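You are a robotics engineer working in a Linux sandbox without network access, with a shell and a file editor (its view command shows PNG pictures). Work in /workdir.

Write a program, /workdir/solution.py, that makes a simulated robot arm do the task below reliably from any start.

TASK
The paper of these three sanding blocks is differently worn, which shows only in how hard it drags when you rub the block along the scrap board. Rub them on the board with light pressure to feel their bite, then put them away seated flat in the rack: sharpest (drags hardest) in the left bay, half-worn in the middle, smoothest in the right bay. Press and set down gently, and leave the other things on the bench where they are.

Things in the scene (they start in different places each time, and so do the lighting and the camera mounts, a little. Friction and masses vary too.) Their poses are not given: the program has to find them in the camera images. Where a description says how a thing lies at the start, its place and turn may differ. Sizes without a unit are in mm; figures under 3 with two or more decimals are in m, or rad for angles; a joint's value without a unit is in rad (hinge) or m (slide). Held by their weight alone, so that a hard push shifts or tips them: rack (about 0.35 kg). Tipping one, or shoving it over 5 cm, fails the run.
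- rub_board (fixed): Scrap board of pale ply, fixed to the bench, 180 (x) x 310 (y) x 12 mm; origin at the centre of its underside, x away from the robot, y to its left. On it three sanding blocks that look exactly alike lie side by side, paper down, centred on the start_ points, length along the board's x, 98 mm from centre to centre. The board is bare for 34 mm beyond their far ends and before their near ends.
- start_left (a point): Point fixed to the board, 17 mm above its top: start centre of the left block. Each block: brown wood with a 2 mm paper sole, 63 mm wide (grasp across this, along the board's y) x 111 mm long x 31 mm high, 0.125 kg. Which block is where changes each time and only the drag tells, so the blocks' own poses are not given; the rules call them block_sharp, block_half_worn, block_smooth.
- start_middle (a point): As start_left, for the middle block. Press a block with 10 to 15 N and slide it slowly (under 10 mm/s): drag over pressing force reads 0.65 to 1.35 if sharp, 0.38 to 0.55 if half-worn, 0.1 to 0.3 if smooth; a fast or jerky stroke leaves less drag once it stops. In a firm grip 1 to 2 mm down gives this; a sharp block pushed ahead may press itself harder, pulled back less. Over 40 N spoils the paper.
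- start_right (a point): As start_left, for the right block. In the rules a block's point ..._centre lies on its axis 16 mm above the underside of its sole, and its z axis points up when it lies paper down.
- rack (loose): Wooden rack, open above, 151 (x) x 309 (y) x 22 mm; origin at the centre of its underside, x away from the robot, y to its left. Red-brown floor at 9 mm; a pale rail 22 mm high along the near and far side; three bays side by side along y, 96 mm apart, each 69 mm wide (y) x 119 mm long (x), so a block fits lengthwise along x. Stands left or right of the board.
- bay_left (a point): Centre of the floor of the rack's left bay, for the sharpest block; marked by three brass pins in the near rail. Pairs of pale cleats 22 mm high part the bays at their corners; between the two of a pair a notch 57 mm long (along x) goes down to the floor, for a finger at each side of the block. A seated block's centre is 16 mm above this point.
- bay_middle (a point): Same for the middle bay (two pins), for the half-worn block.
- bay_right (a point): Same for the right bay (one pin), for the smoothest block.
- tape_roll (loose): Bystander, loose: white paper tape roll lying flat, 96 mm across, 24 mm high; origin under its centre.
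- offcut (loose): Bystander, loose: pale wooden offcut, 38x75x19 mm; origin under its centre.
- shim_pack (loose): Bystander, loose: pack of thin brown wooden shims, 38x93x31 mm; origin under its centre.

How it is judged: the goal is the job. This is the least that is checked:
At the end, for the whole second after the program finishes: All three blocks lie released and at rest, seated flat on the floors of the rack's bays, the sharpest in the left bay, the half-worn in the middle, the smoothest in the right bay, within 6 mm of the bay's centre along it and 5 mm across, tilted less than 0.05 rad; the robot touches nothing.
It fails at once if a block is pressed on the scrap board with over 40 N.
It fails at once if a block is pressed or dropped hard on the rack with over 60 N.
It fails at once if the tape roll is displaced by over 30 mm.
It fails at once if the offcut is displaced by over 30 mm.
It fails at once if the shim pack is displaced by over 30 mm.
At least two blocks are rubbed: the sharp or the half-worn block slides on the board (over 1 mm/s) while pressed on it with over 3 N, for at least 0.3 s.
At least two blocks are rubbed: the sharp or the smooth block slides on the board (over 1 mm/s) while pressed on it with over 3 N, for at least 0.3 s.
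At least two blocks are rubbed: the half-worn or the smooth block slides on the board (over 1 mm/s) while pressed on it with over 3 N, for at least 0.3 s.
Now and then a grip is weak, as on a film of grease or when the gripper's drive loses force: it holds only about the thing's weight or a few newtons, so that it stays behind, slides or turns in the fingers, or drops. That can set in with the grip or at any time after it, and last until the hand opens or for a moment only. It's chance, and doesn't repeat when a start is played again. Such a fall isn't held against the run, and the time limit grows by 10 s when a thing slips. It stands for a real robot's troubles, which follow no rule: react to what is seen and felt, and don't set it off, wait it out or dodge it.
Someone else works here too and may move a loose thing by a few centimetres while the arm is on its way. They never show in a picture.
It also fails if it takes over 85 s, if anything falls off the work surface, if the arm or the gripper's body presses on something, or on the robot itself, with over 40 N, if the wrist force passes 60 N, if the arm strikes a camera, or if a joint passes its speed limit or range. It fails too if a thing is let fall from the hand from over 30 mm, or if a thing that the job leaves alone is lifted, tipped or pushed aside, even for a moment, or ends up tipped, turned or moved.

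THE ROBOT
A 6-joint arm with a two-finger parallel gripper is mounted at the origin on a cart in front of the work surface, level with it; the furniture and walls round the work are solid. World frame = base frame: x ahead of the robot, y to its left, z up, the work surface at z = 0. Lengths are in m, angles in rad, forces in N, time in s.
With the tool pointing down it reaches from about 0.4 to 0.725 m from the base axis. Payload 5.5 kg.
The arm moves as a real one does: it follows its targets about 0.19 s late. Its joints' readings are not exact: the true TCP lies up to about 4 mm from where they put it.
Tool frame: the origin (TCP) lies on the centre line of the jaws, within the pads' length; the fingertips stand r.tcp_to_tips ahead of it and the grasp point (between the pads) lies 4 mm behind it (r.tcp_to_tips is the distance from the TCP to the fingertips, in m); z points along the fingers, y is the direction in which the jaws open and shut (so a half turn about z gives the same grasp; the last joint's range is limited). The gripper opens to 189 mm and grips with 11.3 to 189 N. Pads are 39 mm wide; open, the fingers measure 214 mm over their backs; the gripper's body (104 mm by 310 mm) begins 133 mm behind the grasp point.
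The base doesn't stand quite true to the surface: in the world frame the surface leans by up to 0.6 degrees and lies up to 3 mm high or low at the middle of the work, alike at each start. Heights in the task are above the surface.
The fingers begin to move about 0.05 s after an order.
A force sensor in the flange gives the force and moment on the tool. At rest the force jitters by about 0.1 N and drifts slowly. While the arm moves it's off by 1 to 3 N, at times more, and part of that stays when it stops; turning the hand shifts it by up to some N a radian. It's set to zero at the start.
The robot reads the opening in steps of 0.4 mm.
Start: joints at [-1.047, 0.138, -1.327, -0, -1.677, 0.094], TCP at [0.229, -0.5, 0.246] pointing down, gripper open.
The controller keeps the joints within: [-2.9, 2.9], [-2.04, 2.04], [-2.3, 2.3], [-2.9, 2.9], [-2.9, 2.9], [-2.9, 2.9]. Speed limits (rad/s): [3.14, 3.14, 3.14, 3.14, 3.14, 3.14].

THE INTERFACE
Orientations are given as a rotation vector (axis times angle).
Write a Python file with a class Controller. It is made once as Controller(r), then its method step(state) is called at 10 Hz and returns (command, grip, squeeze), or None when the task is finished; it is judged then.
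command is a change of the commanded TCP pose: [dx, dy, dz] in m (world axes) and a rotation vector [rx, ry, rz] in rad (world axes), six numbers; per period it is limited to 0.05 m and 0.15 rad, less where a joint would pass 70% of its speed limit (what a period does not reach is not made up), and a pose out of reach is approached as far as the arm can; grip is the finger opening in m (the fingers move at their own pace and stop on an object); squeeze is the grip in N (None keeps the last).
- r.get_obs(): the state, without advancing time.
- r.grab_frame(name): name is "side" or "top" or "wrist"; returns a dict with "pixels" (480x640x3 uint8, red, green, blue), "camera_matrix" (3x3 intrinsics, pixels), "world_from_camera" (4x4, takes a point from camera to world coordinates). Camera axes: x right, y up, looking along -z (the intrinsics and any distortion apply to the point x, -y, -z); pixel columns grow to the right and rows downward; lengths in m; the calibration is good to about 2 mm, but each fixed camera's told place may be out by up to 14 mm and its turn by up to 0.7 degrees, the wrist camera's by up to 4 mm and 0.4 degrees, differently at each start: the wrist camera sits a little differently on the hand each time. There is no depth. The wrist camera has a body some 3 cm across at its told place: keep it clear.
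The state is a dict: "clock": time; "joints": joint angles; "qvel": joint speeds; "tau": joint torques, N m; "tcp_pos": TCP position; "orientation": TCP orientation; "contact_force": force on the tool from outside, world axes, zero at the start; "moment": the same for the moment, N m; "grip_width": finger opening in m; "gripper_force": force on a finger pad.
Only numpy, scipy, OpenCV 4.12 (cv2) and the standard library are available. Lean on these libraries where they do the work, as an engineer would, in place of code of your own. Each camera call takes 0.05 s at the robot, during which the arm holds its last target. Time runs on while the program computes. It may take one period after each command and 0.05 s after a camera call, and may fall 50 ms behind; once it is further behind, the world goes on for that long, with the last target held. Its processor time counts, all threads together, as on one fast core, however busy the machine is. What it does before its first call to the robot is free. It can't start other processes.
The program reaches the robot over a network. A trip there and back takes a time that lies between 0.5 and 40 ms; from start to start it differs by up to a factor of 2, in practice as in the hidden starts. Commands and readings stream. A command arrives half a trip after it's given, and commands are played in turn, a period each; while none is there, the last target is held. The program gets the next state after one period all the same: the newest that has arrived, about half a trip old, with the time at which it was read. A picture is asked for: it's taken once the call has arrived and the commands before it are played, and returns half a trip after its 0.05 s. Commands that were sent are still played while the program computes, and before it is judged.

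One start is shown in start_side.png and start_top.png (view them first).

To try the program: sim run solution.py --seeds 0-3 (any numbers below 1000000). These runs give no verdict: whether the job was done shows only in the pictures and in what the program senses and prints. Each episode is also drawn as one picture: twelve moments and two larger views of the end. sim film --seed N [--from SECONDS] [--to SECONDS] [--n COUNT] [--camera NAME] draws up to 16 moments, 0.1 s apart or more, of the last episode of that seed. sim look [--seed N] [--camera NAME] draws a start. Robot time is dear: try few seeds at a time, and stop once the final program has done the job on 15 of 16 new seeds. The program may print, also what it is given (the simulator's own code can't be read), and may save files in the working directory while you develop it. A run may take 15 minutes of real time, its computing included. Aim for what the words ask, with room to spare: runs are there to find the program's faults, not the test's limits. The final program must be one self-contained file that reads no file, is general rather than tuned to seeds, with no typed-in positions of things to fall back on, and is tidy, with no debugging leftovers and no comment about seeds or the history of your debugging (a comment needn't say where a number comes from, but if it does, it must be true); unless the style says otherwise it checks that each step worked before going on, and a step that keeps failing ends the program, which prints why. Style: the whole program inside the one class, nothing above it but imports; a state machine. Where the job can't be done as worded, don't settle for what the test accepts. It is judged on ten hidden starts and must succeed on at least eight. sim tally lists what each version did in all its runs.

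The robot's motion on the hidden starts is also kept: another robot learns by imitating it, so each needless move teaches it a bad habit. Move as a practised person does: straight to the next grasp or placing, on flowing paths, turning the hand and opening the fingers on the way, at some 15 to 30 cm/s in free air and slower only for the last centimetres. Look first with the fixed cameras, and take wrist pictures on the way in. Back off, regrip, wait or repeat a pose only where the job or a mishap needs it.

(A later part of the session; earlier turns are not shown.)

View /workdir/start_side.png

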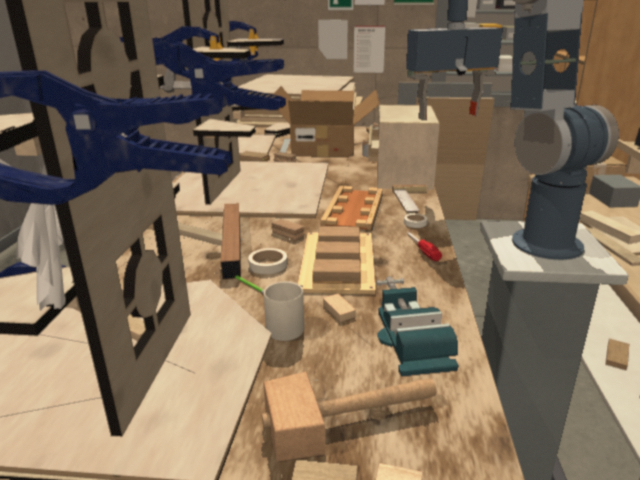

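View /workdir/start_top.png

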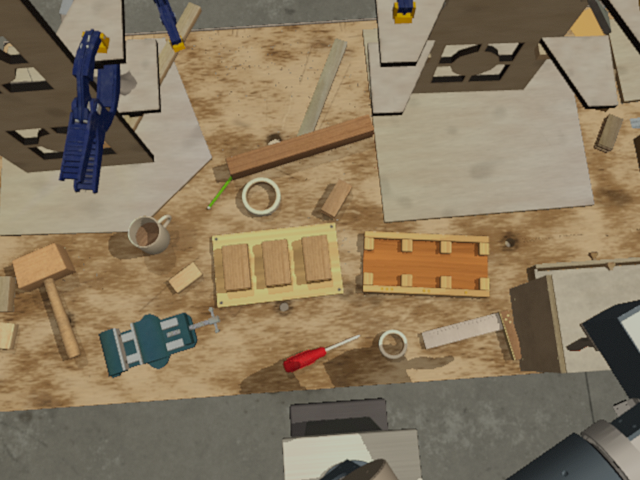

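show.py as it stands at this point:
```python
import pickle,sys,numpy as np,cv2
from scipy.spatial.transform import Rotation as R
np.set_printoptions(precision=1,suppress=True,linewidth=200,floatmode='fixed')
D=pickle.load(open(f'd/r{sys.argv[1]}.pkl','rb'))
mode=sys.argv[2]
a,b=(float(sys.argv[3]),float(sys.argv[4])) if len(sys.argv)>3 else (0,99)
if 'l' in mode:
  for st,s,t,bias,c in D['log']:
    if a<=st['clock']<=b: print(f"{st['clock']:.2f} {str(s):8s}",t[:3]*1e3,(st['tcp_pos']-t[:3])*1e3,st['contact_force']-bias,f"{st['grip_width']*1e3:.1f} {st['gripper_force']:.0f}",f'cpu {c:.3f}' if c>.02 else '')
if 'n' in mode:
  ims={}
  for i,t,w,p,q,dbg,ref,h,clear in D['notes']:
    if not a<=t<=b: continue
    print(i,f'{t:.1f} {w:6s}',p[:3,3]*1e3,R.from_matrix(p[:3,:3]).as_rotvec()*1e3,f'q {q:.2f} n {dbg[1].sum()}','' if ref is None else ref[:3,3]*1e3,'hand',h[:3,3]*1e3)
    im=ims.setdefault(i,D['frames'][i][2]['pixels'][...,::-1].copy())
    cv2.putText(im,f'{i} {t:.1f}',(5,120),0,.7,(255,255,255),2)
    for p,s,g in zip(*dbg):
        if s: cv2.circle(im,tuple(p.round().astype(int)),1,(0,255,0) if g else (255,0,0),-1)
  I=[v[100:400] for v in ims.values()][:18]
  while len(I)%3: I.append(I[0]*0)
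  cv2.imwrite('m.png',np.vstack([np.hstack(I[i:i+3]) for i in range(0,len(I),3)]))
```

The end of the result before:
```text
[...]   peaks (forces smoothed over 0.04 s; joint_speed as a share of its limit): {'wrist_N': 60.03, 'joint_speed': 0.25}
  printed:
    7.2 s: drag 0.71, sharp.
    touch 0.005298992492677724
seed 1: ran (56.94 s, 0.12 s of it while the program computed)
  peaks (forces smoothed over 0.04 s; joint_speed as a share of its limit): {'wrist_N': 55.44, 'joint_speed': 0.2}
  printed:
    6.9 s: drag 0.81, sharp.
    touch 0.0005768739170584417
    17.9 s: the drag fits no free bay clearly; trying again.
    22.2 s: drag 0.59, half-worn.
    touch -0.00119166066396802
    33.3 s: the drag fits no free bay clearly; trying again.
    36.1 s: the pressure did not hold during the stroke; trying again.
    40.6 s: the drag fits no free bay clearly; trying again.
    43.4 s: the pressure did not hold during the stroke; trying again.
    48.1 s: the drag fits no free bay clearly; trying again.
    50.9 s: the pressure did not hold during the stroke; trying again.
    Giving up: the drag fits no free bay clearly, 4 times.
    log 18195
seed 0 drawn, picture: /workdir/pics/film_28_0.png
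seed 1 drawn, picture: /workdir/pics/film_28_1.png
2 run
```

```bash
cd /workdir; python3 show.py 18195 l 0 22; python3 show.py 18195 l 29 34;  python3 show.py 18195 n
```

View /workdir/m.png

View /workdir/pics/film_28_0.png

```text
0.00 _reach   [ 229.2 -499.8  253.0] [ 0.0  0.0 -7.0] [0.0 0.0 0.0] 188.7 0 cpu 0.341
0.38 _reach   [ 229.2 -499.8  267.0] [ -0.0  -0.0 -21.0] [-0.2 -0.0 -0.2] 187.5 0 
0.47 _reach   [ 232.7 -493.8  276.5] [ -3.8  -5.6 -29.9] [ 0.3  0.6 -2.8] 165.6 0 
0.57 _reach   [ 239.9 -481.7  281.0] [-11.2 -17.3 -26.0] [1.5 1.2 0.1] 136.5 0 
0.68 _reach   [ 250.7 -463.7  281.0] [-21.3 -34.4 -14.7] [-1.6 -0.4  0.9] 106.7 0 
0.78 _reach   [ 265.0 -439.6  281.0] [-31.9 -52.6  -8.2] [-0.7 -0.8 -1.9] 88.0 0 
0.88 _reach   [ 279.3 -415.6  281.0] [-37.6 -67.5  -0.4] [-1.0 -1.9  2.6] 85.2 0 
0.97 _reach   [ 293.6 -391.5  281.0] [-40.5 -75.2   3.1] [ 1.4 -1.1  0.3] 85.2 0 
1.07 _reach   [ 308.0 -367.5  281.0] [-41.5 -77.7   4.1] [-0.9  1.8  1.0] 85.2 0 
1.18 _reach   [ 322.3 -343.4  281.0] [-41.8 -78.3   4.4] [-1.3  1.2 -2.1] 85.2 0 
1.27 _reach   [ 336.6 -319.4  274.0] [-41.7 -78.4  11.5] [1.9 3.1 1.3] 85.2 0 
1.38 _reach   [ 351.0 -295.3  260.0] [-41.4 -78.5  25.5] [2.9 2.9 1.6] 85.2 0 
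1.48 _reach   [ 365.3 -271.3  240.0] [-42.4 -77.4  43.5] [2.5 4.5 2.5] 85.2 0 
1.57 _reach   [ 379.6 -247.2  220.0] [-42.9 -77.0  56.6] [1.2 4.4 0.1] 85.2 0 
1.68 _reach   [ 394.0 -223.2  200.4] [-42.5 -77.2  63.2] [-0.3  4.3  2.0] 85.2 0 
1.77 _reach   [ 408.3 -199.1  182.4] [-42.3 -77.2  63.8] [0.1 4.4 0.5] 85.2 0 
1.88 _reach   [ 422.6 -175.0  165.8] [-42.1 -77.3  61.4] [2.3 5.4 2.8] 85.2 0 
1.98 _reach   [ 436.9 -151.0  150.2] [-41.9 -77.2  58.0] [1.6 5.0 0.5] 85.2 0 
2.08 _reach   [ 455.4 -130.0  130.2] [-45.8 -74.2  61.2] [3.1 5.1 0.2] 85.2 0 cpu 0.085
2.26 _reach   [ 471.7 -111.5  113.2] [-38.6 -53.4  51.9] [ 3.6  7.7 -1.0] 85.2 0 
2.36 _reach   [484.7 -96.7 101.0] [-41.3 -53.7  53.1] [0.1 4.2 2.5] 85.2 0 
2.46 _reach   [494.5 -85.6  90.9] [-36.4 -47.9  48.0] [ 1.1  4.5 -0.3] 85.2 0 
2.56 _reach   [501.6 -78.4  82.2] [-29.3 -38.0  41.1] [ 2.9  7.2 -1.5] 85.2 0 cpu 0.040
2.74 _reach   [505.3 -74.7  75.6] [-16.7 -18.0  23.7] [2.2 5.2 0.3] 85.2 0 
2.84 _lower   [505.4 -74.5  67.6] [-12.2 -11.4  23.5] [-0.2 -0.5  0.9] 85.2 0 
2.94 _lower   [505.4 -74.5  59.6] [-6.8 -5.8 23.8] [-1.1  0.1  0.9] 85.2 0 
3.04 _lower   [505.4 -74.5  51.6] [-1.8 -2.3 25.5] [-0.3 -0.2 -0.6] 85.2 0 
3.14 _lower   [505.4 -74.5  43.6] [ 3.5 -1.1 28.8] [1.6 0.4 2.3] 85.2 0 
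3.24 _lower   [505.4 -74.5  35.6] [ 3.7 -0.6 28.5] [-0.0  0.5 -0.8] 85.2 0 
3.34 _lower   [505.4 -74.5  30.3] [ 2.4 -0.4 24.6] [-1.5 -0.2 -0.6] 85.2 0 
3.44 _lower   [505.4 -74.5  30.0] [ 1.4 -0.3 16.0] [-0.2 -0.9  1.6] 85.2 0 
3.54 _lower   [505.4 -74.5  30.0] [ 0.8 -0.2  8.2] [-0.9 -0.2 -2.1] 85.2 0 
3.64 _lower   [505.4 -74.5  30.0] [ 0.3 -0.2  3.3] [ 0.5 -0.7 -1.8] 85.2 0 
3.74 _grip    [505.4 -74.5  30.0] [ 0.2 -0.1  1.4] [ 0.1  0.1 -0.5] 85.2 0 
3.84 _grip    [505.4 -74.5  30.0] [ 0.2 -0.1  0.8] [-0.6  0.5 -0.5] 84.0 0 
3.94 _grip    [505.4 -74.5  30.0] [ 0.2 -0.1  0.7] [-0.3 -1.4  2.9] 62.9 68 
4.04 _grip    [505.4 -74.5  30.0] [ 0.2 -0.1  0.6] [-0.5  0.1  0.5] 62.9 60 
4.14 _press   [505.4 -74.5  29.7] [ 0.2 -0.1  1.0] [-0.3  0.2  0.5] 62.9 60 
4.24 _press   [505.4 -74.5  29.3] [ 0.2 -0.1  1.3] [-0.2  0.2  0.6] 62.9 60 
4.34 _press   [505.4 -74.5  29.0] [ 0.2 -0.1  1.7] [-1.3 -0.1  0.9] 62.9 60 
4.44 _rub     [504.6 -74.6  29.1] [ 1.0 -0.1  1.6] [-3.6  0.5 13.2] 62.9 60 
4.54 _rub     [503.8 -74.7  29.2] [ 1.8 -0.0  1.4] [-4.3  1.0 17.1] 62.9 60 
4.64 _rub     [503.0 -74.7  29.9] [2.6 0.1 0.7] [-5.6  2.4 35.2] 62.9 60 
4.74 _rub     [502.2 -74.8  30.9] [ 3.3  0.1 -0.3] [-4.3  3.6 50.8] 62.9 60 
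4.84 _rub     [501.4 -74.8  31.8] [ 4.1  0.2 -1.2] [-0.3  2.6 42.7] 62.9 60 
4.94 _rub     [500.6 -74.9  32.2] [ 4.9  0.2 -1.6] [ 8.5  0.9 25.6] 62.9 60 
5.04 _rub     [499.8 -75.0  32.2] [ 5.5  0.3 -1.5] [11.4 -0.2 11.8] 62.9 60 
5.14 _rub     [499.0 -75.0  32.1] [ 5.4  0.4 -1.4] [ 9.6 -0.1  8.2] 62.9 60 
5.24 _rub     [498.2 -75.1  31.9] [ 5.3  0.5 -1.2] [7.8 0.9 6.2] 62.9 60 
5.34 _rub     [497.4 -75.1  31.8] [ 5.2  0.6 -1.0] [7.9 0.2 6.2] 62.9 60 
5.44 _rub     [496.6 -75.2  31.6] [ 5.2  0.7 -0.9] [ 8.7 -0.4  7.4] 62.9 60 
5.54 _rub     [495.8 -75.3  31.5] [ 5.1  0.8 -0.8] [10.2 -0.1  8.2] 62.9 60 
5.64 _rub     [496.6 -75.2  31.4] [ 3.5  0.8 -0.7] [10.0 -0.5  8.2] 62.9 60 
5.74 _rub     [497.4 -75.1  31.3] [ 1.9  0.8 -0.7] [10.1 -0.4  9.5] 62.9 60 
5.84 _rub     [498.2 -75.1  31.3] [ 0.8  0.7 -0.6] [11.5 -1.3 10.3] 62.9 60 
5.94 _rub     [499.0 -75.0  31.2] [-0.0  0.7 -0.6] [10.8 -0.9 10.4] 62.9 60 
6.04 _rub     [499.8 -75.0  31.2] [-0.8  0.6 -0.5] [11.1 -1.1 10.2] 62.9 60 
6.14 _rub     [500.6 -74.9  31.3] [-1.6  0.5 -0.7] [11.2 -0.7 16.8] 62.9 60 
6.24 _rub     [501.4 -74.8  32.3] [-2.4  0.5 -1.7] [ 3.7  1.6 45.1] 62.9 60 
6.34 _rub     [502.2 -74.8  33.3] [-3.2  0.4 -2.7] [-6.9  3.5 53.9] 62.9 60 
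6.44 _rub     [503.0 -74.7  34.3] [-4.0  0.4 -3.7] [-8.2  3.2 47.9] 62.9 60 
6.54 _rub     [503.8 -74.7  35.1] [-4.8  0.3 -4.5] [-8.4  2.4 36.9] 62.9 60 
6.64 _rub     [504.6 -74.6  35.5] [-5.6  0.2 -4.8] [-7.5  1.5 25.0] 62.9 60 
6.74 _rub     [505.4 -74.5  35.6] [-6.4  0.2 -4.9] [-7.3  0.1 16.0] 62.9 60 
6.84 _rub     [506.2 -74.5  35.6] [-7.1  0.1 -4.8] [-8.4  0.4 11.6] 62.9 60 
6.94 _carry   [506.2 -74.5  42.5] [ -7.1   0.1 -11.7] [-10.1   1.0  12.0] 62.9 60 
7.04 _carry   [506.2 -74.5  53.3] [ -7.0   0.1 -22.4] [-13.1   1.0  13.4] 62.9 60 
7.14 _carry   [507.3 -67.6  59.1] [ -6.1  -6.9 -26.6] [ 1.1  0.9 -4.7] 62.9 60 
7.24 _carry   [509.3 -53.7  59.7] [ -7.6 -20.7 -21.5] [-0.4 -1.3 -6.2] 62.9 60 
7.34 _carry   [512.8 -33.0  62.8] [ -9.1 -39.4 -15.3] [-0.4 -1.4 -2.5] 62.9 60 cpu 0.080
7.53 _carry   [517.8  -5.5  62.8] [-10.4 -53.7  -6.6] [-0.4 -1.2 -3.2] 62.9 60 
7.62 _carry   [522.7  22.1  62.8] [-13.9 -71.6  -4.7] [-0.6 -3.2 -4.6] 62.9 60 
7.72 _carry   [527.6  49.7  62.8] [-14.7 -81.3  -1.4] [ 1.0 -2.7 -1.5] 62.9 60 
7.83 _carry   [532.6  77.2  62.8] [-14.7 -85.0   0.2] [-1.2  1.4 -0.7] 62.9 60 
7.92 _carry   [537.5 104.8  62.8] [-14.8 -86.2   0.5] [-0.1 -1.6 -2.0] 62.9 60 
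8.03 _carry   [542.5 132.3  62.8] [-14.9 -86.6   0.7] [-0.4  2.1 -2.7] 62.9 60 
8.12 _carry   [547.4 159.9  62.8] [-14.9 -86.7   0.7] [ 2.2  0.0 -3.5] 62.9 60 
8.22 _carry   [552.3 187.5  62.8] [-14.9 -86.8   0.8] [ 0.1  0.8 -3.9] 62.9 60 
8.32 _carry   [557.3 215.0  62.8] [-14.9 -86.8   0.8] [-0.4  1.1 -3.4] 62.9 60 
8.43 _carry   [562.3 242.6  64.5] [-15.0 -86.8  -0.9] [ 0.6 -0.5 -3.1] 62.9 60 cpu 0.079
8.62 _carry   [567.1 269.1  64.5] [-11.8 -67.0  -0.9] [ 1.0  2.8 -4.8] 62.9 60 
8.72 _carry   [571.0 290.8  64.5] [-13.1 -72.3  -0.4] [-0.4 -2.1 -4.7] 62.9 60 
8.82 _carry   [574.1 307.6  64.5] [-11.7 -67.0   0.4] [ 0.9 -2.1 -3.2] 62.9 60 
8.92 _carry   [576.3 319.7  62.9] [ -9.5 -55.4   2.3] [-1.5  1.6 -4.2] 62.9 60 
9.02 _carry   [577.8 327.2  57.7] [ -7.3 -41.6   7.6] [ 0.4 -0.4 -4.6] 62.9 60 cpu 0.080
9.20 _carry   [578.2 329.2  55.4] [ -3.2 -16.9   8.7] [ 1.6  2.2 -2.2] 62.9 60 
9.30 _seat    [578.2 329.2  49.9] [ -1.9 -10.0  12.5] [1.0 0.5 0.9] 62.9 60 
9.40 _seat    [578.2 329.2  46.2] [-1.8 -5.3 13.0] [-0.5  0.1 -0.9] 62.9 60 
9.50 _seat    [578.2 329.2  43.7] [-1.8 -2.8 11.7] [-0.9 -1.4 -0.9] 62.9 60 
9.60 _seat    [578.2 329.2  41.7] [ 0.3 -0.5 10.7] [-0.3 -0.1  0.4] 62.9 60 
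9.70 _seat    [578.2 329.2  39.7] [ 2.5  1.2 10.9] [ 0.3 -0.8  0.7] 62.9 60 
9.80 _seat    [578.2 329.2  37.7] [ 2.9  1.7 10.4] [-1.0 -1.7  1.7] 62.9 60 
9.90 _seat    [578.2 329.2  35.7] [1.9 1.0 8.9] [-1.0 -1.2 -0.5] 62.9 60 
10.00 _seat    [578.2 329.2  34.1] [1.1 0.5 7.5] [ 0.1 -1.0 -0.7] 62.9 60 
10.10 _seat    [578.2 329.2  32.8] [0.6 0.2 6.2] [ 0.5 -1.2 -0.0] 62.9 60 
10.20 _seat    [578.2 329.2  31.8] [0.3 0.1 5.0] [ 0.9 -1.2  0.7] 62.9 60 
10.30 _seat    [578.2 329.2  31.0] [ 0.2 -0.0  4.0] [ 0.7 -1.6 -0.1] 62.9 60 
10.40 _seat    [578.2 329.2  30.2] [ 0.1 -0.1  3.4] [ 0.3 -1.1  0.1] 62.9 60 
10.50 _seat    [578.2 329.2  29.4] [ 0.1 -0.1  3.1] [ 0.5 -0.7  0.6] 62.9 60 
10.60 _seat    [578.2 329.2  28.6] [ 0.0 -0.1  3.0] [ 0.8 -0.8 -0.0] 62.9 60 
10.70 _seat    [578.2 329.2  27.8] [ 0.0 -0.1  3.0] [ 0.1 -1.0  0.3] 62.9 60 
10.80 _release [578.2 329.2  30.3] [ 0.1 -0.1  0.0] [-0.9 -3.5 11.2] 62.9 60 
10.90 _release [578.2 329.2  30.3] [ 0.1 -0.1 -0.0] [-3.4 -5.5 22.5] 62.9 60 
11.00 _release [578.2 329.2  30.3] [ 0.1 -0.1 -0.2] [ 1.2 -1.4  1.3] 64.1 0 
11.10 _leave   [578.2 329.2  37.3] [ 0.2 -0.0 -7.3] [ 0.6 -0.8  1.4] 78.0 0 
11.20 _leave   [578.2 329.2  51.3] [  0.2  -0.0 -21.3] [ 0.8 -1.0  1.2] 80.8 0 
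11.30 _leave   [578.2 329.2  67.3] [ -0.3  -0.3 -37.2] [1.8 0.3 1.0] 80.8 0 
11.40 _reach   [577.2 322.3  80.6] [ -3.1   4.1 -47.7] [-0.9 -2.3 -3.7] 81.2 0 
11.58 _reach   [575.4 308.4  89.0] [  1.3  19.7 -31.3] [ 0.3 -0.2  2.7] 82.0 0 
11.68 _reach   [572.7 287.6  92.0] [  3.7  40.2 -24.5] [-1.6 -0.2 -0.4] 84.8 0 
11.78 _reach   [569.0 259.8  92.0] [  7.2  62.6 -13.0] [-0.9  0.2 -1.3] 84.8 0 
11.88 _reach   [565.4 232.1  92.0] [12.9 79.7 -1.3] [0.0 3.3 4.8] 85.2 0 
11.98 _reach   [561.7 204.3  92.0] [13.9 87.2  3.3] [ 1.2 -1.0  1.6] 85.2 0 
12.08 _reach   [558.0 176.6  92.0] [13.4 89.1  4.8] [ 0.6  0.3 -1.1] 85.2 0 
12.18 _reach   [554.4 148.8  92.0] [13.9 89.9  5.4] [-0.8  0.1  2.5] 85.2 0 
12.28 _reach   [550.7 121.0  92.0] [14.2 90.0  5.5] [-0.3 -0.5  0.6] 85.2 0 
12.38 _reach   [547.1  93.3  92.0] [14.4 89.9  5.6] [ 0.8 -0.9  0.1] 85.2 0 
12.48 _reach   [543.4  65.5  92.0] [14.6 89.8  5.6] [-1.9  0.2  1.7] 85.2 0 
12.58 _reach   [539.7  37.8  92.0] [14.7 89.7  5.5] [0.8 0.8 1.1] 85.2 0 
12.68 _reach   [536.1  10.0  92.0] [14.9 89.5  5.5] [-0.9 -1.0  2.4] 85.2 0 
12.78 _reach   [532.4 -17.8  92.0] [15.0 89.4  5.4] [-1.2 -1.2  1.8] 85.2 0 
12.88 _reach   [528.8 -45.5  92.0] [15.2 89.3  5.4] [ 0.8 -0.8  1.1] 85.2 0 
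12.98 _reach   [525.2 -73.3  92.0] [15.2 89.2  5.4] [ 1.0 -3.1  1.9] 85.2 0 cpu 0.038
13.17 _reach   [ 521.7 -101.1   92.0] [12.6 71.6  5.3] [-0.8 -0.5  2.5] 85.2 0 
13.27 _reach   [ 518.6 -125.1   92.0] [13.5 78.0  5.3] [1.5 2.9 1.2] 85.2 0 
13.37 _reach   [ 516.1 -144.3   92.0] [13.2 74.2  5.3] [0.6 1.1 2.0] 85.2 0 
13.47 _reach   [ 514.3 -158.6   85.7] [11.1 63.4 11.6] [-0.4 -2.8  1.8] 85.2 0 
13.57 _reach   [ 513.4 -168.4   79.2] [ 6.8 50.2 16.8] [-0.2 -2.8  2.9] 85.2 0 cpu 0.044
13.75 _reach   [ 512.9 -173.4   74.2] [ 1.7 25.1 16.3] [ 0.6 -2.1  1.4] 85.2 0 
13.85 _lower   [ 512.9 -173.4   66.2] [ 1.4 16.0 20.5] [-0.1  2.2 -1.6] 85.2 0 
13.95 _lower   [ 512.9 -173.4   58.2] [ 2.0  7.8 24.1] [-1.4  0.9 -0.4] 85.2 0 
14.05 _lower   [ 512.9 -173.4   50.2] [ 4.2  2.1 28.0] [ 1.1 -0.5  2.8] 85.2 0 
14.15 _lower   [ 512.9 -173.4   42.2] [ 4.0  0.1 28.4] [1.2 0.7 0.8] 85.2 0 
14.25 _lower   [ 512.9 -173.4   34.2] [ 2.5 -0.2 27.3] [-0.6  0.1  1.9] 85.2 0 
14.35 _lower   [ 512.9 -173.4   29.9] [ 1.4 -0.2 22.7] [-0.5  0.8  0.5] 85.2 0 
14.45 _lower   [ 512.9 -173.4   29.9] [ 0.8 -0.2 14.2] [-1.7  2.4 -1.1] 85.2 0 
14.55 _lower   [ 512.9 -173.4   29.9] [ 0.4 -0.1  6.9] [-0.5  1.9 -1.4] 85.2 0 
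14.65 _grip    [ 512.9 -173.4   29.9] [ 0.1 -0.1  2.7] [-0.2  1.0 -0.6] 85.2 0 
14.75 _grip    [ 512.9 -173.4   29.9] [ 0.1 -0.1  1.2] [ 0.2  1.0 -0.4] 84.0 0 
14.85 _grip    [ 512.9 -173.4   29.9] [ 0.1 -0.1  0.8] [-0.2 -0.2  3.6] 63.3 67 
14.95 _grip    [ 512.9 -173.4   29.9] [ 0.1 -0.1  0.8] [-0.8  0.7  0.5] 62.9 60 
15.05 _press   [ 512.9 -173.4   29.5] [ 0.1 -0.1  1.1] [-1.3  1.2  0.4] 62.9 60 
15.15 _press   [ 512.9 -173.4   29.2] [ 0.2 -0.1  1.4] [-3.0  1.1  1.5] 62.9 60 
15.25 _press   [ 512.9 -173.4   29.1] [ 0.1 -0.1  1.5] [-2.1  1.5  7.9] 62.9 60 
15.35 _rub     [ 512.1 -173.4   29.2] [ 1.0 -0.1  1.4] [-3.4  2.3 14.9] 62.9 60 
15.45 _rub     [ 511.3 -173.5   29.4] [1.7 0.0 1.2] [-4.8  2.6 19.0] 62.9 60 
15.55 _rub     [ 510.6 -173.6   30.0] [2.5 0.1 0.6] [-5.3  3.9 30.9] 62.9 60 
15.65 _rub     [ 509.8 -173.6   31.0] [ 3.3  0.1 -0.4] [-4.6  5.0 46.0] 62.9 60 
15.75 _rub     [ 509.0 -173.7   31.8] [ 4.1  0.2 -1.3] [ 0.0  9.4 41.1] 62.9 60 
15.85 _rub     [ 508.2 -173.8   32.3] [ 4.9  0.2 -1.7] [ 8.2  9.8 26.2] 62.9 60 
15.95 _rub     [ 507.4 -173.8   32.3] [ 5.1  0.1 -1.7] [ 7.8  2.1 14.8] 62.9 60 
16.05 _rub     [ 506.6 -173.9   32.3] [ 4.9 -0.1 -1.6] [5.6 1.0 9.4] 62.9 60 
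16.15 _rub     [ 505.8 -174.0   32.1] [ 4.7 -0.2 -1.5] [5.4 0.2 6.8] 62.9 60 
16.25 _rub     [ 505.0 -174.0   31.9] [ 4.6 -0.2 -1.3] [4.8 0.3 6.2] 62.9 60 
16.35 _rub     [ 504.2 -174.1   31.8] [ 4.4 -0.2 -1.1] [ 5.3 -0.1  6.8] 62.9 60 
16.45 _rub     [ 503.4 -174.2   31.6] [ 4.3 -0.2 -1.0] [6.4 0.2 8.0] 62.9 60 
16.55 _rub     [ 504.2 -174.1   31.6] [ 2.6 -0.3 -0.9] [6.1 0.6 9.0] 62.9 60 
16.65 _rub     [ 505.0 -174.0   31.5] [ 0.9 -0.4 -0.9] [ 6.9  0.7 10.4] 62.9 60 
16.75 _rub     [ 505.8 -174.0   31.5] [-0.2 -0.5 -0.9] [ 6.6  0.4 12.0] 62.9 60 
16.85 _rub     [ 506.6 -173.9   31.5] [-1.0 -0.5 -0.9] [ 6.6  0.3 11.5] 62.9 60 
16.95 _rub     [ 507.4 -173.8   31.5] [-1.8 -0.6 -0.9] [ 6.5 -0.0 11.5] 62.9 60 
17.05 _rub     [ 508.2 -173.8   31.5] [-2.6 -0.6 -0.9] [ 6.9  0.2 11.6] 62.9 60 
17.15 _rub     [ 509.0 -173.7   32.3] [-3.4 -0.7 -1.8] [ 5.3  3.2 40.5] 62.9 60 
17.25 _rub     [ 509.8 -173.6   33.3] [-4.2 -0.8 -2.8] [-8.3  7.7 50.2] 62.9 60 
17.35 _rub     [ 510.6 -173.6   34.3] [-5.0 -0.9 -3.8] [-10.3   8.1  45.4] 62.9 60 
17.45 _rub     [ 511.3 -173.5   35.1] [-5.8 -0.9 -4.5] [-10.8   7.9  36.8] 62.9 60 
17.55 _rub     [ 512.1 -173.4   35.5] [-6.5 -1.0 -4.9] [-10.4   5.7  25.1] 62.9 60 
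17.65 _rub     [ 512.9 -173.4   35.6] [-7.3 -1.1 -4.9] [-10.4   4.0  15.8] 62.9 60 
17.75 _rub     [ 513.7 -173.3   35.4] [-7.6 -1.3 -4.7] [-6.2  2.5  7.3] 62.9 60 
17.85 _press   [ 513.7 -173.3   35.1] [-6.7 -1.5 -4.4] [-2.9  2.1  2.2] 62.9 60 
17.95 _press   [ 513.7 -173.3   34.7] [-5.7 -1.6 -3.8] [-1.7  0.8 -4.0] 62.9 60 
18.05 _press   [ 513.7 -173.3   34.3] [-3.8 -1.3 -2.3] [-0.2  0.8 -4.9] 62.9 60 
18.15 _press   [ 513.7 -173.3   33.9] [-2.2 -0.9 -0.7] [ 0.2  0.0 -4.6] 62.9 60 
18.25 _press   [ 513.7 -173.3   33.5] [-1.1 -0.5  0.4] [ 0.2 -0.5 -4.0] 62.9 60 
18.35 _press   [ 513.7 -173.3   33.1] [-0.6 -0.2  0.9] [ 0.0 -0.3 -4.3] 62.9 60 
18.45 _press   [ 513.7 -173.3   32.7] [-0.5 -0.1  1.3] [-1.1 -0.0 -4.3] 62.9 60 
18.55 _press   [ 513.7 -173.3   32.3] [-0.6  0.1  1.5] [-0.8 -0.1 -4.5] 62.9 60 
18.65 _press   [ 513.7 -173.3   31.9] [-0.6  0.1  1.7] [-0.5 -0.1 -4.7] 62.9 60 
18.75 _press   [ 513.7 -173.3   31.5] [-0.7  0.1  1.9] [-0.2 -0.6 -4.5] 62.9 60 
18.85 _press   [ 513.7 -173.3   31.1] [-0.6  0.1  2.1] [ 0.1  0.1 -4.3] 62.9 60 
18.95 _press   [ 513.7 -173.3   30.7] [ 0.2 -0.1  2.4] [ 0.2 -0.6 -5.0] 62.9 60 
19.05 _press   [ 513.7 -173.3   30.3] [ 0.8 -0.2  2.6] [-0.2 -0.2 -5.0] 62.9 60 
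19.15 _press   [ 513.7 -173.3   29.9] [ 1.2 -0.3  2.8] [-0.5 -1.0 -5.1] 62.9 60 
19.25 _press   [ 513.7 -173.3   29.5] [ 1.6 -0.4  3.0] [-0.1 -0.8 -3.9] 62.9 60 
19.35 _press   [ 513.7 -173.3   29.1] [ 1.9 -0.5  3.2] [-0.0  0.0 -5.0] 62.9 60 
19.45 _press   [ 513.7 -173.3   28.7] [ 2.3 -0.6  3.4] [ 0.1 -1.0 -4.6] 62.9 60 
19.55 _press   [ 513.7 -173.3   28.3] [ 2.2 -0.6  3.4] [ 0.2 -0.3 -4.8] 62.9 60 
19.65 _press   [ 513.7 -173.3   28.2] [ 1.4 -0.4  2.5] [1.4 0.3 5.9] 62.9 60 
19.75 _rub     [ 512.9 -173.4   28.2] [ 2.2 -0.3  2.4] [-2.3  1.2 13.9] 62.9 60 
19.85 _rub     [ 512.1 -173.4   28.4] [ 3.0 -0.3  2.2] [-2.4  4.9 18.5] 62.9 60 
19.95 _rub     [ 511.3 -173.5   29.0] [ 3.8 -0.2  1.6] [-2.6  5.7 30.8] 62.9 60 
20.05 _rub     [ 510.6 -173.6   30.0] [ 4.6 -0.1  0.6] [-2.3  6.5 46.5] 62.9 60 
20.15 _rub     [ 509.8 -173.6   30.8] [ 5.4 -0.1 -0.2] [ 1.8  5.0 39.5] 62.9 60 
20.25 _rub     [ 509.0 -173.7   31.2] [ 6.1  0.0 -0.5] [ 9.1  3.1 24.7] 62.9 60 
20.35 _rub     [ 508.2 -173.8   31.2] [ 6.4  0.0 -0.6] [ 8.9  0.1 14.0] 62.9 60 
20.45 _rub     [ 507.4 -173.8   31.1] [ 6.3  0.1 -0.4] [ 7.7 -0.9  8.3] 62.9 60 
20.55 _rub     [ 506.6 -173.9   31.0] [ 6.2  0.3 -0.3] [ 6.5 -1.9  7.2] 62.9 60 
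20.65 _rub     [ 505.8 -174.0   30.8] [ 6.1  0.5 -0.1] [ 6.3 -2.5  7.2] 62.9 60 
20.75 _rub     [ 505.0 -174.0   30.7] [ 6.1  0.8 -0.0] [ 6.1 -2.6  8.1] 62.9 60 
20.85 _rub     [ 504.2 -174.1   30.6] [6.1 1.0 0.1] [ 6.5 -2.7  8.6] 62.9 60 
20.95 _rub     [ 505.0 -174.0   30.5] [4.4 1.2 0.1] [ 7.1 -2.6  9.2] 62.9 60 
21.05 _rub     [ 505.8 -174.0   30.5] [2.8 1.1 0.2] [ 7.6 -0.8 10.7] 62.9 60 
21.15 _rub     [ 506.6 -173.9   30.5] [1.6 1.1 0.2] [ 8.0 -1.2 11.1] 62.9 60 
21.25 _rub     [ 507.4 -173.8   30.4] [0.8 1.0 0.2] [ 8.4 -1.2 11.3] 62.9 60 
21.35 _rub     [ 508.2 -173.8   30.4] [0.0 0.9 0.2] [ 7.9 -1.0 11.2] 62.9 60 
21.45 _rub     [ 509.0 -173.7   30.4] [-0.8  0.9  0.3] [ 7.9 -1.1 11.3] 62.9 60 
21.55 _rub     [ 509.8 -173.6   31.2] [-1.6  0.8 -0.6] [ 7.9  0.1 39.0] 62.9 60 
21.65 _rub     [ 510.6 -173.6   32.2] [-2.3  0.7 -1.7] [-5.7  3.3 48.5] 62.9 60 
21.75 _rub     [ 511.3 -173.5   33.2] [-3.1  0.6 -2.7] [-7.7  3.2 44.8] 62.9 60 
21.85 _rub     [ 512.1 -173.4   33.9] [-3.9  0.6 -3.3] [-8.2  2.9 35.7] 62.9 60 
21.95 _rub     [ 512.9 -173.4   34.3] [-4.7  0.5 -3.7] [-8.1  2.2 24.1] 62.9 60 
29.07 _reach   [ 520.3 -266.4   79.3] [ 7.2 50.9 15.6] [ 0.2 -1.1  1.2] 85.2 0 cpu 0.047
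29.26 _reach   [ 519.8 -271.6   74.2] [ 1.8 25.2 15.9] [-2.2 -1.1  0.9] 85.2 0 
29.36 _lower   [ 519.8 -271.8   66.2] [ 1.2 16.6 20.1] [0.9 0.5 0.8] 85.2 0 
29.46 _lower   [ 519.8 -271.8   58.2] [ 0.7  8.4 22.8] [ 0.3 -0.1  0.8] 85.2 0 
29.56 _lower   [ 519.8 -271.8   50.2] [ 1.4  2.7 25.6] [ 0.7  0.4 -0.4] 85.2 0 
29.66 _lower   [ 519.8 -271.8   42.2] [ 4.4 -0.7 29.0] [ 2.1 -0.1  1.2] 85.2 0 
29.76 _lower   [ 519.8 -271.8   34.2] [ 3.6 -1.1 28.5] [-1.0  0.3  0.0] 85.2 0 
29.86 _lower   [ 519.8 -271.8   29.7] [ 2.2 -0.8 23.7] [0.9 0.7 1.0] 85.2 0 
29.96 _lower   [ 519.8 -271.8   29.7] [ 1.3 -0.5 14.8] [ 1.1  1.0 -0.8] 85.2 0 
30.06 _lower   [ 519.8 -271.8   29.7] [ 0.7 -0.3  7.3] [-0.3  0.4  0.1] 85.2 0 
30.16 _grip    [ 519.8 -271.8   29.7] [ 0.3 -0.2  2.9] [-0.9  0.8 -0.9] 85.2 0 
30.26 _grip    [ 519.8 -271.8   29.7] [ 0.2 -0.2  1.3] [-0.2  1.3 -0.5] 84.0 0 
30.36 _grip    [ 519.8 -271.8   29.7] [ 0.2 -0.2  0.8] [ 0.4 -0.7  3.0] 62.9 69 
30.46 _grip    [ 519.8 -271.8   29.7] [ 0.2 -0.2  0.8] [-1.0  0.9  0.5] 62.9 60 
30.56 _press   [ 519.8 -271.8   29.4] [ 0.2 -0.2  1.2] [-0.9  0.8  0.6] 62.9 60 
30.66 _press   [ 519.8 -271.8   29.0] [ 0.2 -0.2  1.5] [-1.6  1.3  1.2] 62.9 60 
30.76 _rub     [ 519.0 -271.9   29.1] [ 1.1 -0.2  1.4] [-1.9  2.2 12.6] 62.9 60 
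30.86 _rub     [ 518.2 -271.9   29.2] [ 1.9 -0.1  1.3] [-1.4  2.4 14.9] 62.9 60 
30.96 _rub     [ 517.4 -272.0   29.7] [ 2.7 -0.0  0.8] [-2.8  4.0 29.1] 62.9 60 
31.06 _rub     [ 516.6 -272.0   30.7] [ 3.5  0.0 -0.2] [-1.2  9.4 46.1] 62.9 60 
31.16 _rub     [ 515.8 -272.1   31.6] [ 4.3  0.1 -1.2] [ 3.3 11.4 43.8] 62.9 60 
31.26 _rub     [ 515.0 -272.2   32.2] [ 5.1  0.1 -1.7] [ 8.7  7.3 31.6] 62.9 60 
31.36 _rub     [ 514.2 -272.2   32.5] [ 5.1 -0.0 -2.0] [ 6.9  1.0 21.5] 62.9 60 
31.46 _rub     [ 513.4 -272.3   32.6] [ 4.8 -0.1 -2.1] [ 5.4  0.5 15.3] 62.9 60 
31.56 _rub     [ 512.6 -272.4   32.6] [ 4.6 -0.2 -2.0] [ 4.4 -0.2 11.1] 62.9 60 
31.66 _rub     [ 511.8 -272.4   32.5] [ 4.4 -0.2 -1.9] [ 3.5 -0.3  8.3] 62.9 60 
31.76 _rub     [ 511.0 -272.5   32.3] [ 4.2 -0.1 -1.8] [3.5 0.3 7.8] 62.9 60 
31.86 _rub     [ 510.2 -272.6   32.2] [ 4.1 -0.1 -1.7] [ 2.5 -0.3  8.2] 62.9 60 
31.96 _rub     [ 511.0 -272.5   32.1] [ 2.3 -0.1 -1.6] [3.6 0.6 8.6] 62.9 60 
32.06 _rub     [ 511.8 -272.4   32.0] [ 0.6 -0.2 -1.5] [ 3.9 -0.0  9.5] 62.9 60 
32.16 _rub     [ 512.6 -272.4   32.0] [-0.6 -0.3 -1.5] [ 3.5 -0.4 10.2] 62.9 60 
32.26 _rub     [ 513.4 -272.3   31.9] [-1.4 -0.3 -1.4] [ 3.7 -0.0  9.9] 62.9 60 
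32.36 _rub     [ 514.2 -272.2   31.9] [-2.2 -0.4 -1.4] [ 3.5 -0.1 10.5] 62.9 60 
32.46 _rub     [ 515.0 -272.2   31.8] [-3.0 -0.5 -1.3] [ 3.5  0.1 10.1] 62.9 60 
32.56 _rub     [ 515.8 -272.1   32.3] [-3.8 -0.5 -1.8] [ 2.7  2.0 27.8] 62.9 60 
32.66 _rub     [ 516.6 -272.0   33.2] [-4.6 -0.6 -2.8] [-6.0  7.0 42.2] 62.9 60 
32.76 _rub     [ 517.4 -272.0   34.1] [-5.4 -0.7 -3.6] [-9.1  8.2 41.4] 62.9 60 
32.86 _rub     [ 518.2 -271.9   34.8] [-6.2 -0.8 -4.3] [-10.0   6.3  34.5] 62.9 60 
32.96 _rub     [ 519.0 -271.9   35.1] [-6.7 -1.0 -4.6] [-8.9  3.1 24.0] 62.9 60 
33.06 _rub     [ 519.8 -271.8   35.2] [-7.1 -1.2 -4.7] [-7.2  0.5 14.4] 62.9 60 
33.16 _rub     [ 520.6 -271.7   35.0] [-7.1 -1.2 -4.5] [-4.6 -0.1  7.2] 62.9 60 
33.26 _press   [ 520.6 -271.7   34.8] [-6.4 -1.1 -4.2] [-3.2 -0.3  5.1] 62.9 60 
33.36 _press   [ 520.6 -271.7   34.6] [-5.7 -1.0 -4.0] [-3.7 -0.1  4.9] 62.9 60 
33.46 _press   [ 520.6 -271.7   34.4] [-5.1 -1.0 -3.8] [-4.1 -0.2  6.1] 62.9 60 
33.56 _rub     [ 519.8 -271.8   34.3] [-4.1 -0.9 -3.8] [-5.5  0.5  8.5] 62.9 60 
33.66 _rub     [ 519.0 -271.9   34.3] [-3.3 -0.8 -3.8] [-6.2  0.7 11.2] 62.9 60 
33.76 _rub     [ 518.2 -271.9   34.3] [-2.5 -0.8 -3.7] [-6.4  0.7 11.0] 62.9 60 
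33.86 _rub     [ 517.4 -272.0   34.3] [-1.7 -0.7 -3.7] [-6.3  0.8 11.1] 62.9 60 
33.96 _rub     [ 516.6 -272.0   34.2] [-0.9 -0.6 -3.7] [-6.2  0.6 11.2] 62.9 60 
2 2.1 block  [504.3 -74.3  13.1] [-0.0 -0.0 74.9] q 0.84 n 90  hand [ 414.6 -196.2  186.1]
3 2.6 block  [505.4 -74.5  13.0] [-0.0 -0.0 76.1] q 0.93 n 96  hand [ 476.3 -111.0  118.1]
4 7.3 held   [ -0.1  -0.8 -17.6] [-0.0  9.5  2.7] q 0.96 n 52 [ -0.2   0.0 -17.7] hand [504.6 -70.7  50.3]
4 7.3 rack   [575.7 232.0   3.1] [  0.1   0.2 -16.6] q 0.95 n 86  hand [504.6 -70.7  50.3]
5 8.4 held   [ -0.4  -0.6 -17.9] [-0.0 15.5  2.6] q 0.98 n 52 [ -0.2   0.0 -17.7] hand [549.3 167.2  63.7]
5 8.4 rack   [576.3 232.8   4.6] [  2.3  -0.1 -15.6] q 0.87 n 228  hand [549.3 167.2  63.7]
6 9.0 held   [ -0.4  -0.6 -18.1] [-0.0 15.6  3.1] q 1.00 n 52 [ -0.2   0.0 -17.7] hand [571.6 291.8  65.2]
6 9.0 rack   [576.6 233.3   3.0] [  1.3  -0.4 -14.6] q 0.94 n 201  hand [571.6 291.8  65.2]
7 11.4 seated [-0.5 -0.5 -0.8] [-5.3 14.9  2.8] q 1.00 n 80  hand [574.1 326.4  36.6]
8 13.0 block  [ 512.5 -172.6   13.0] [ 0.0 -0.0 75.0] q 0.77 n 78  hand [539.2   6.6  97.4]
9 13.6 block  [ 512.9 -173.4   12.9] [-0.0  0.0 81.5] q 0.95 n 62  hand [ 518.3 -125.0   95.2]
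10 22.6 held   [ -0.7  -0.8 -18.2] [-0.0  9.5  1.2] q 1.00 n 52 [ -0.1   0.0 -17.8] hand [ 513.6 -169.8   51.7]
10 22.6 rack   [526.6 233.3   3.0] [  0.0   0.0 -14.6] q 0.00 n 52  hand [ 513.6 -169.8   51.7]
11 23.7 held   [ -0.4  -1.0 -17.7] [0.0 5.3 0.2] q 0.96 n 52 [ -0.1   0.0 -17.8] hand [552.6  66.8  64.3]
11 23.7 rack   [576.2 231.6   4.8] [  0.7  -0.0 -15.7] q 0.83 n 167  hand [552.6  66.8  64.3]
12 24.3 held   [ -0.9  -0.7 -18.5] [-0.0 12.8  1.0] q 1.00 n 52 [ -0.1   0.0 -17.8] hand [571.5 194.3  65.8]
12 24.3 rack   [576.5 233.1   4.8] [  1.2   0.2 -14.9] q 0.92 n 157  hand [571.5 194.3  65.8]
13 26.9 seated [-0.8 -0.6 -2.4] [-6.4 10.5 -1.5] q 1.00 n 80  hand [572.2 230.7  36.9]
14 28.5 block  [ 519.7 -270.8   12.8] [ 0.0 -0.0 73.8] q 0.64 n 81  hand [542.9 -90.6  97.0]
15 29.1 block  [ 519.8 -271.8   12.7] [ 0.0  0.0 81.2] q 0.95 n 63  hand [ 526.6 -224.3   94.6]
16 36.4 block  [ 517.4 -273.8   12.4] [-0.0  0.0 78.1] q 0.97 n 80  hand [ 518.9 -271.8   41.0]
17 43.7 block  [ 515.3 -276.1   12.3] [-0.0  0.0 78.9] q 0.97 n 80  hand [ 516.3 -274.2   40.6]
18 51.2 block  [ 513.8 -277.8   12.1] [-0.0  0.0 80.9] q 0.97 n 80  hand [ 515.1 -275.9   40.8]
```

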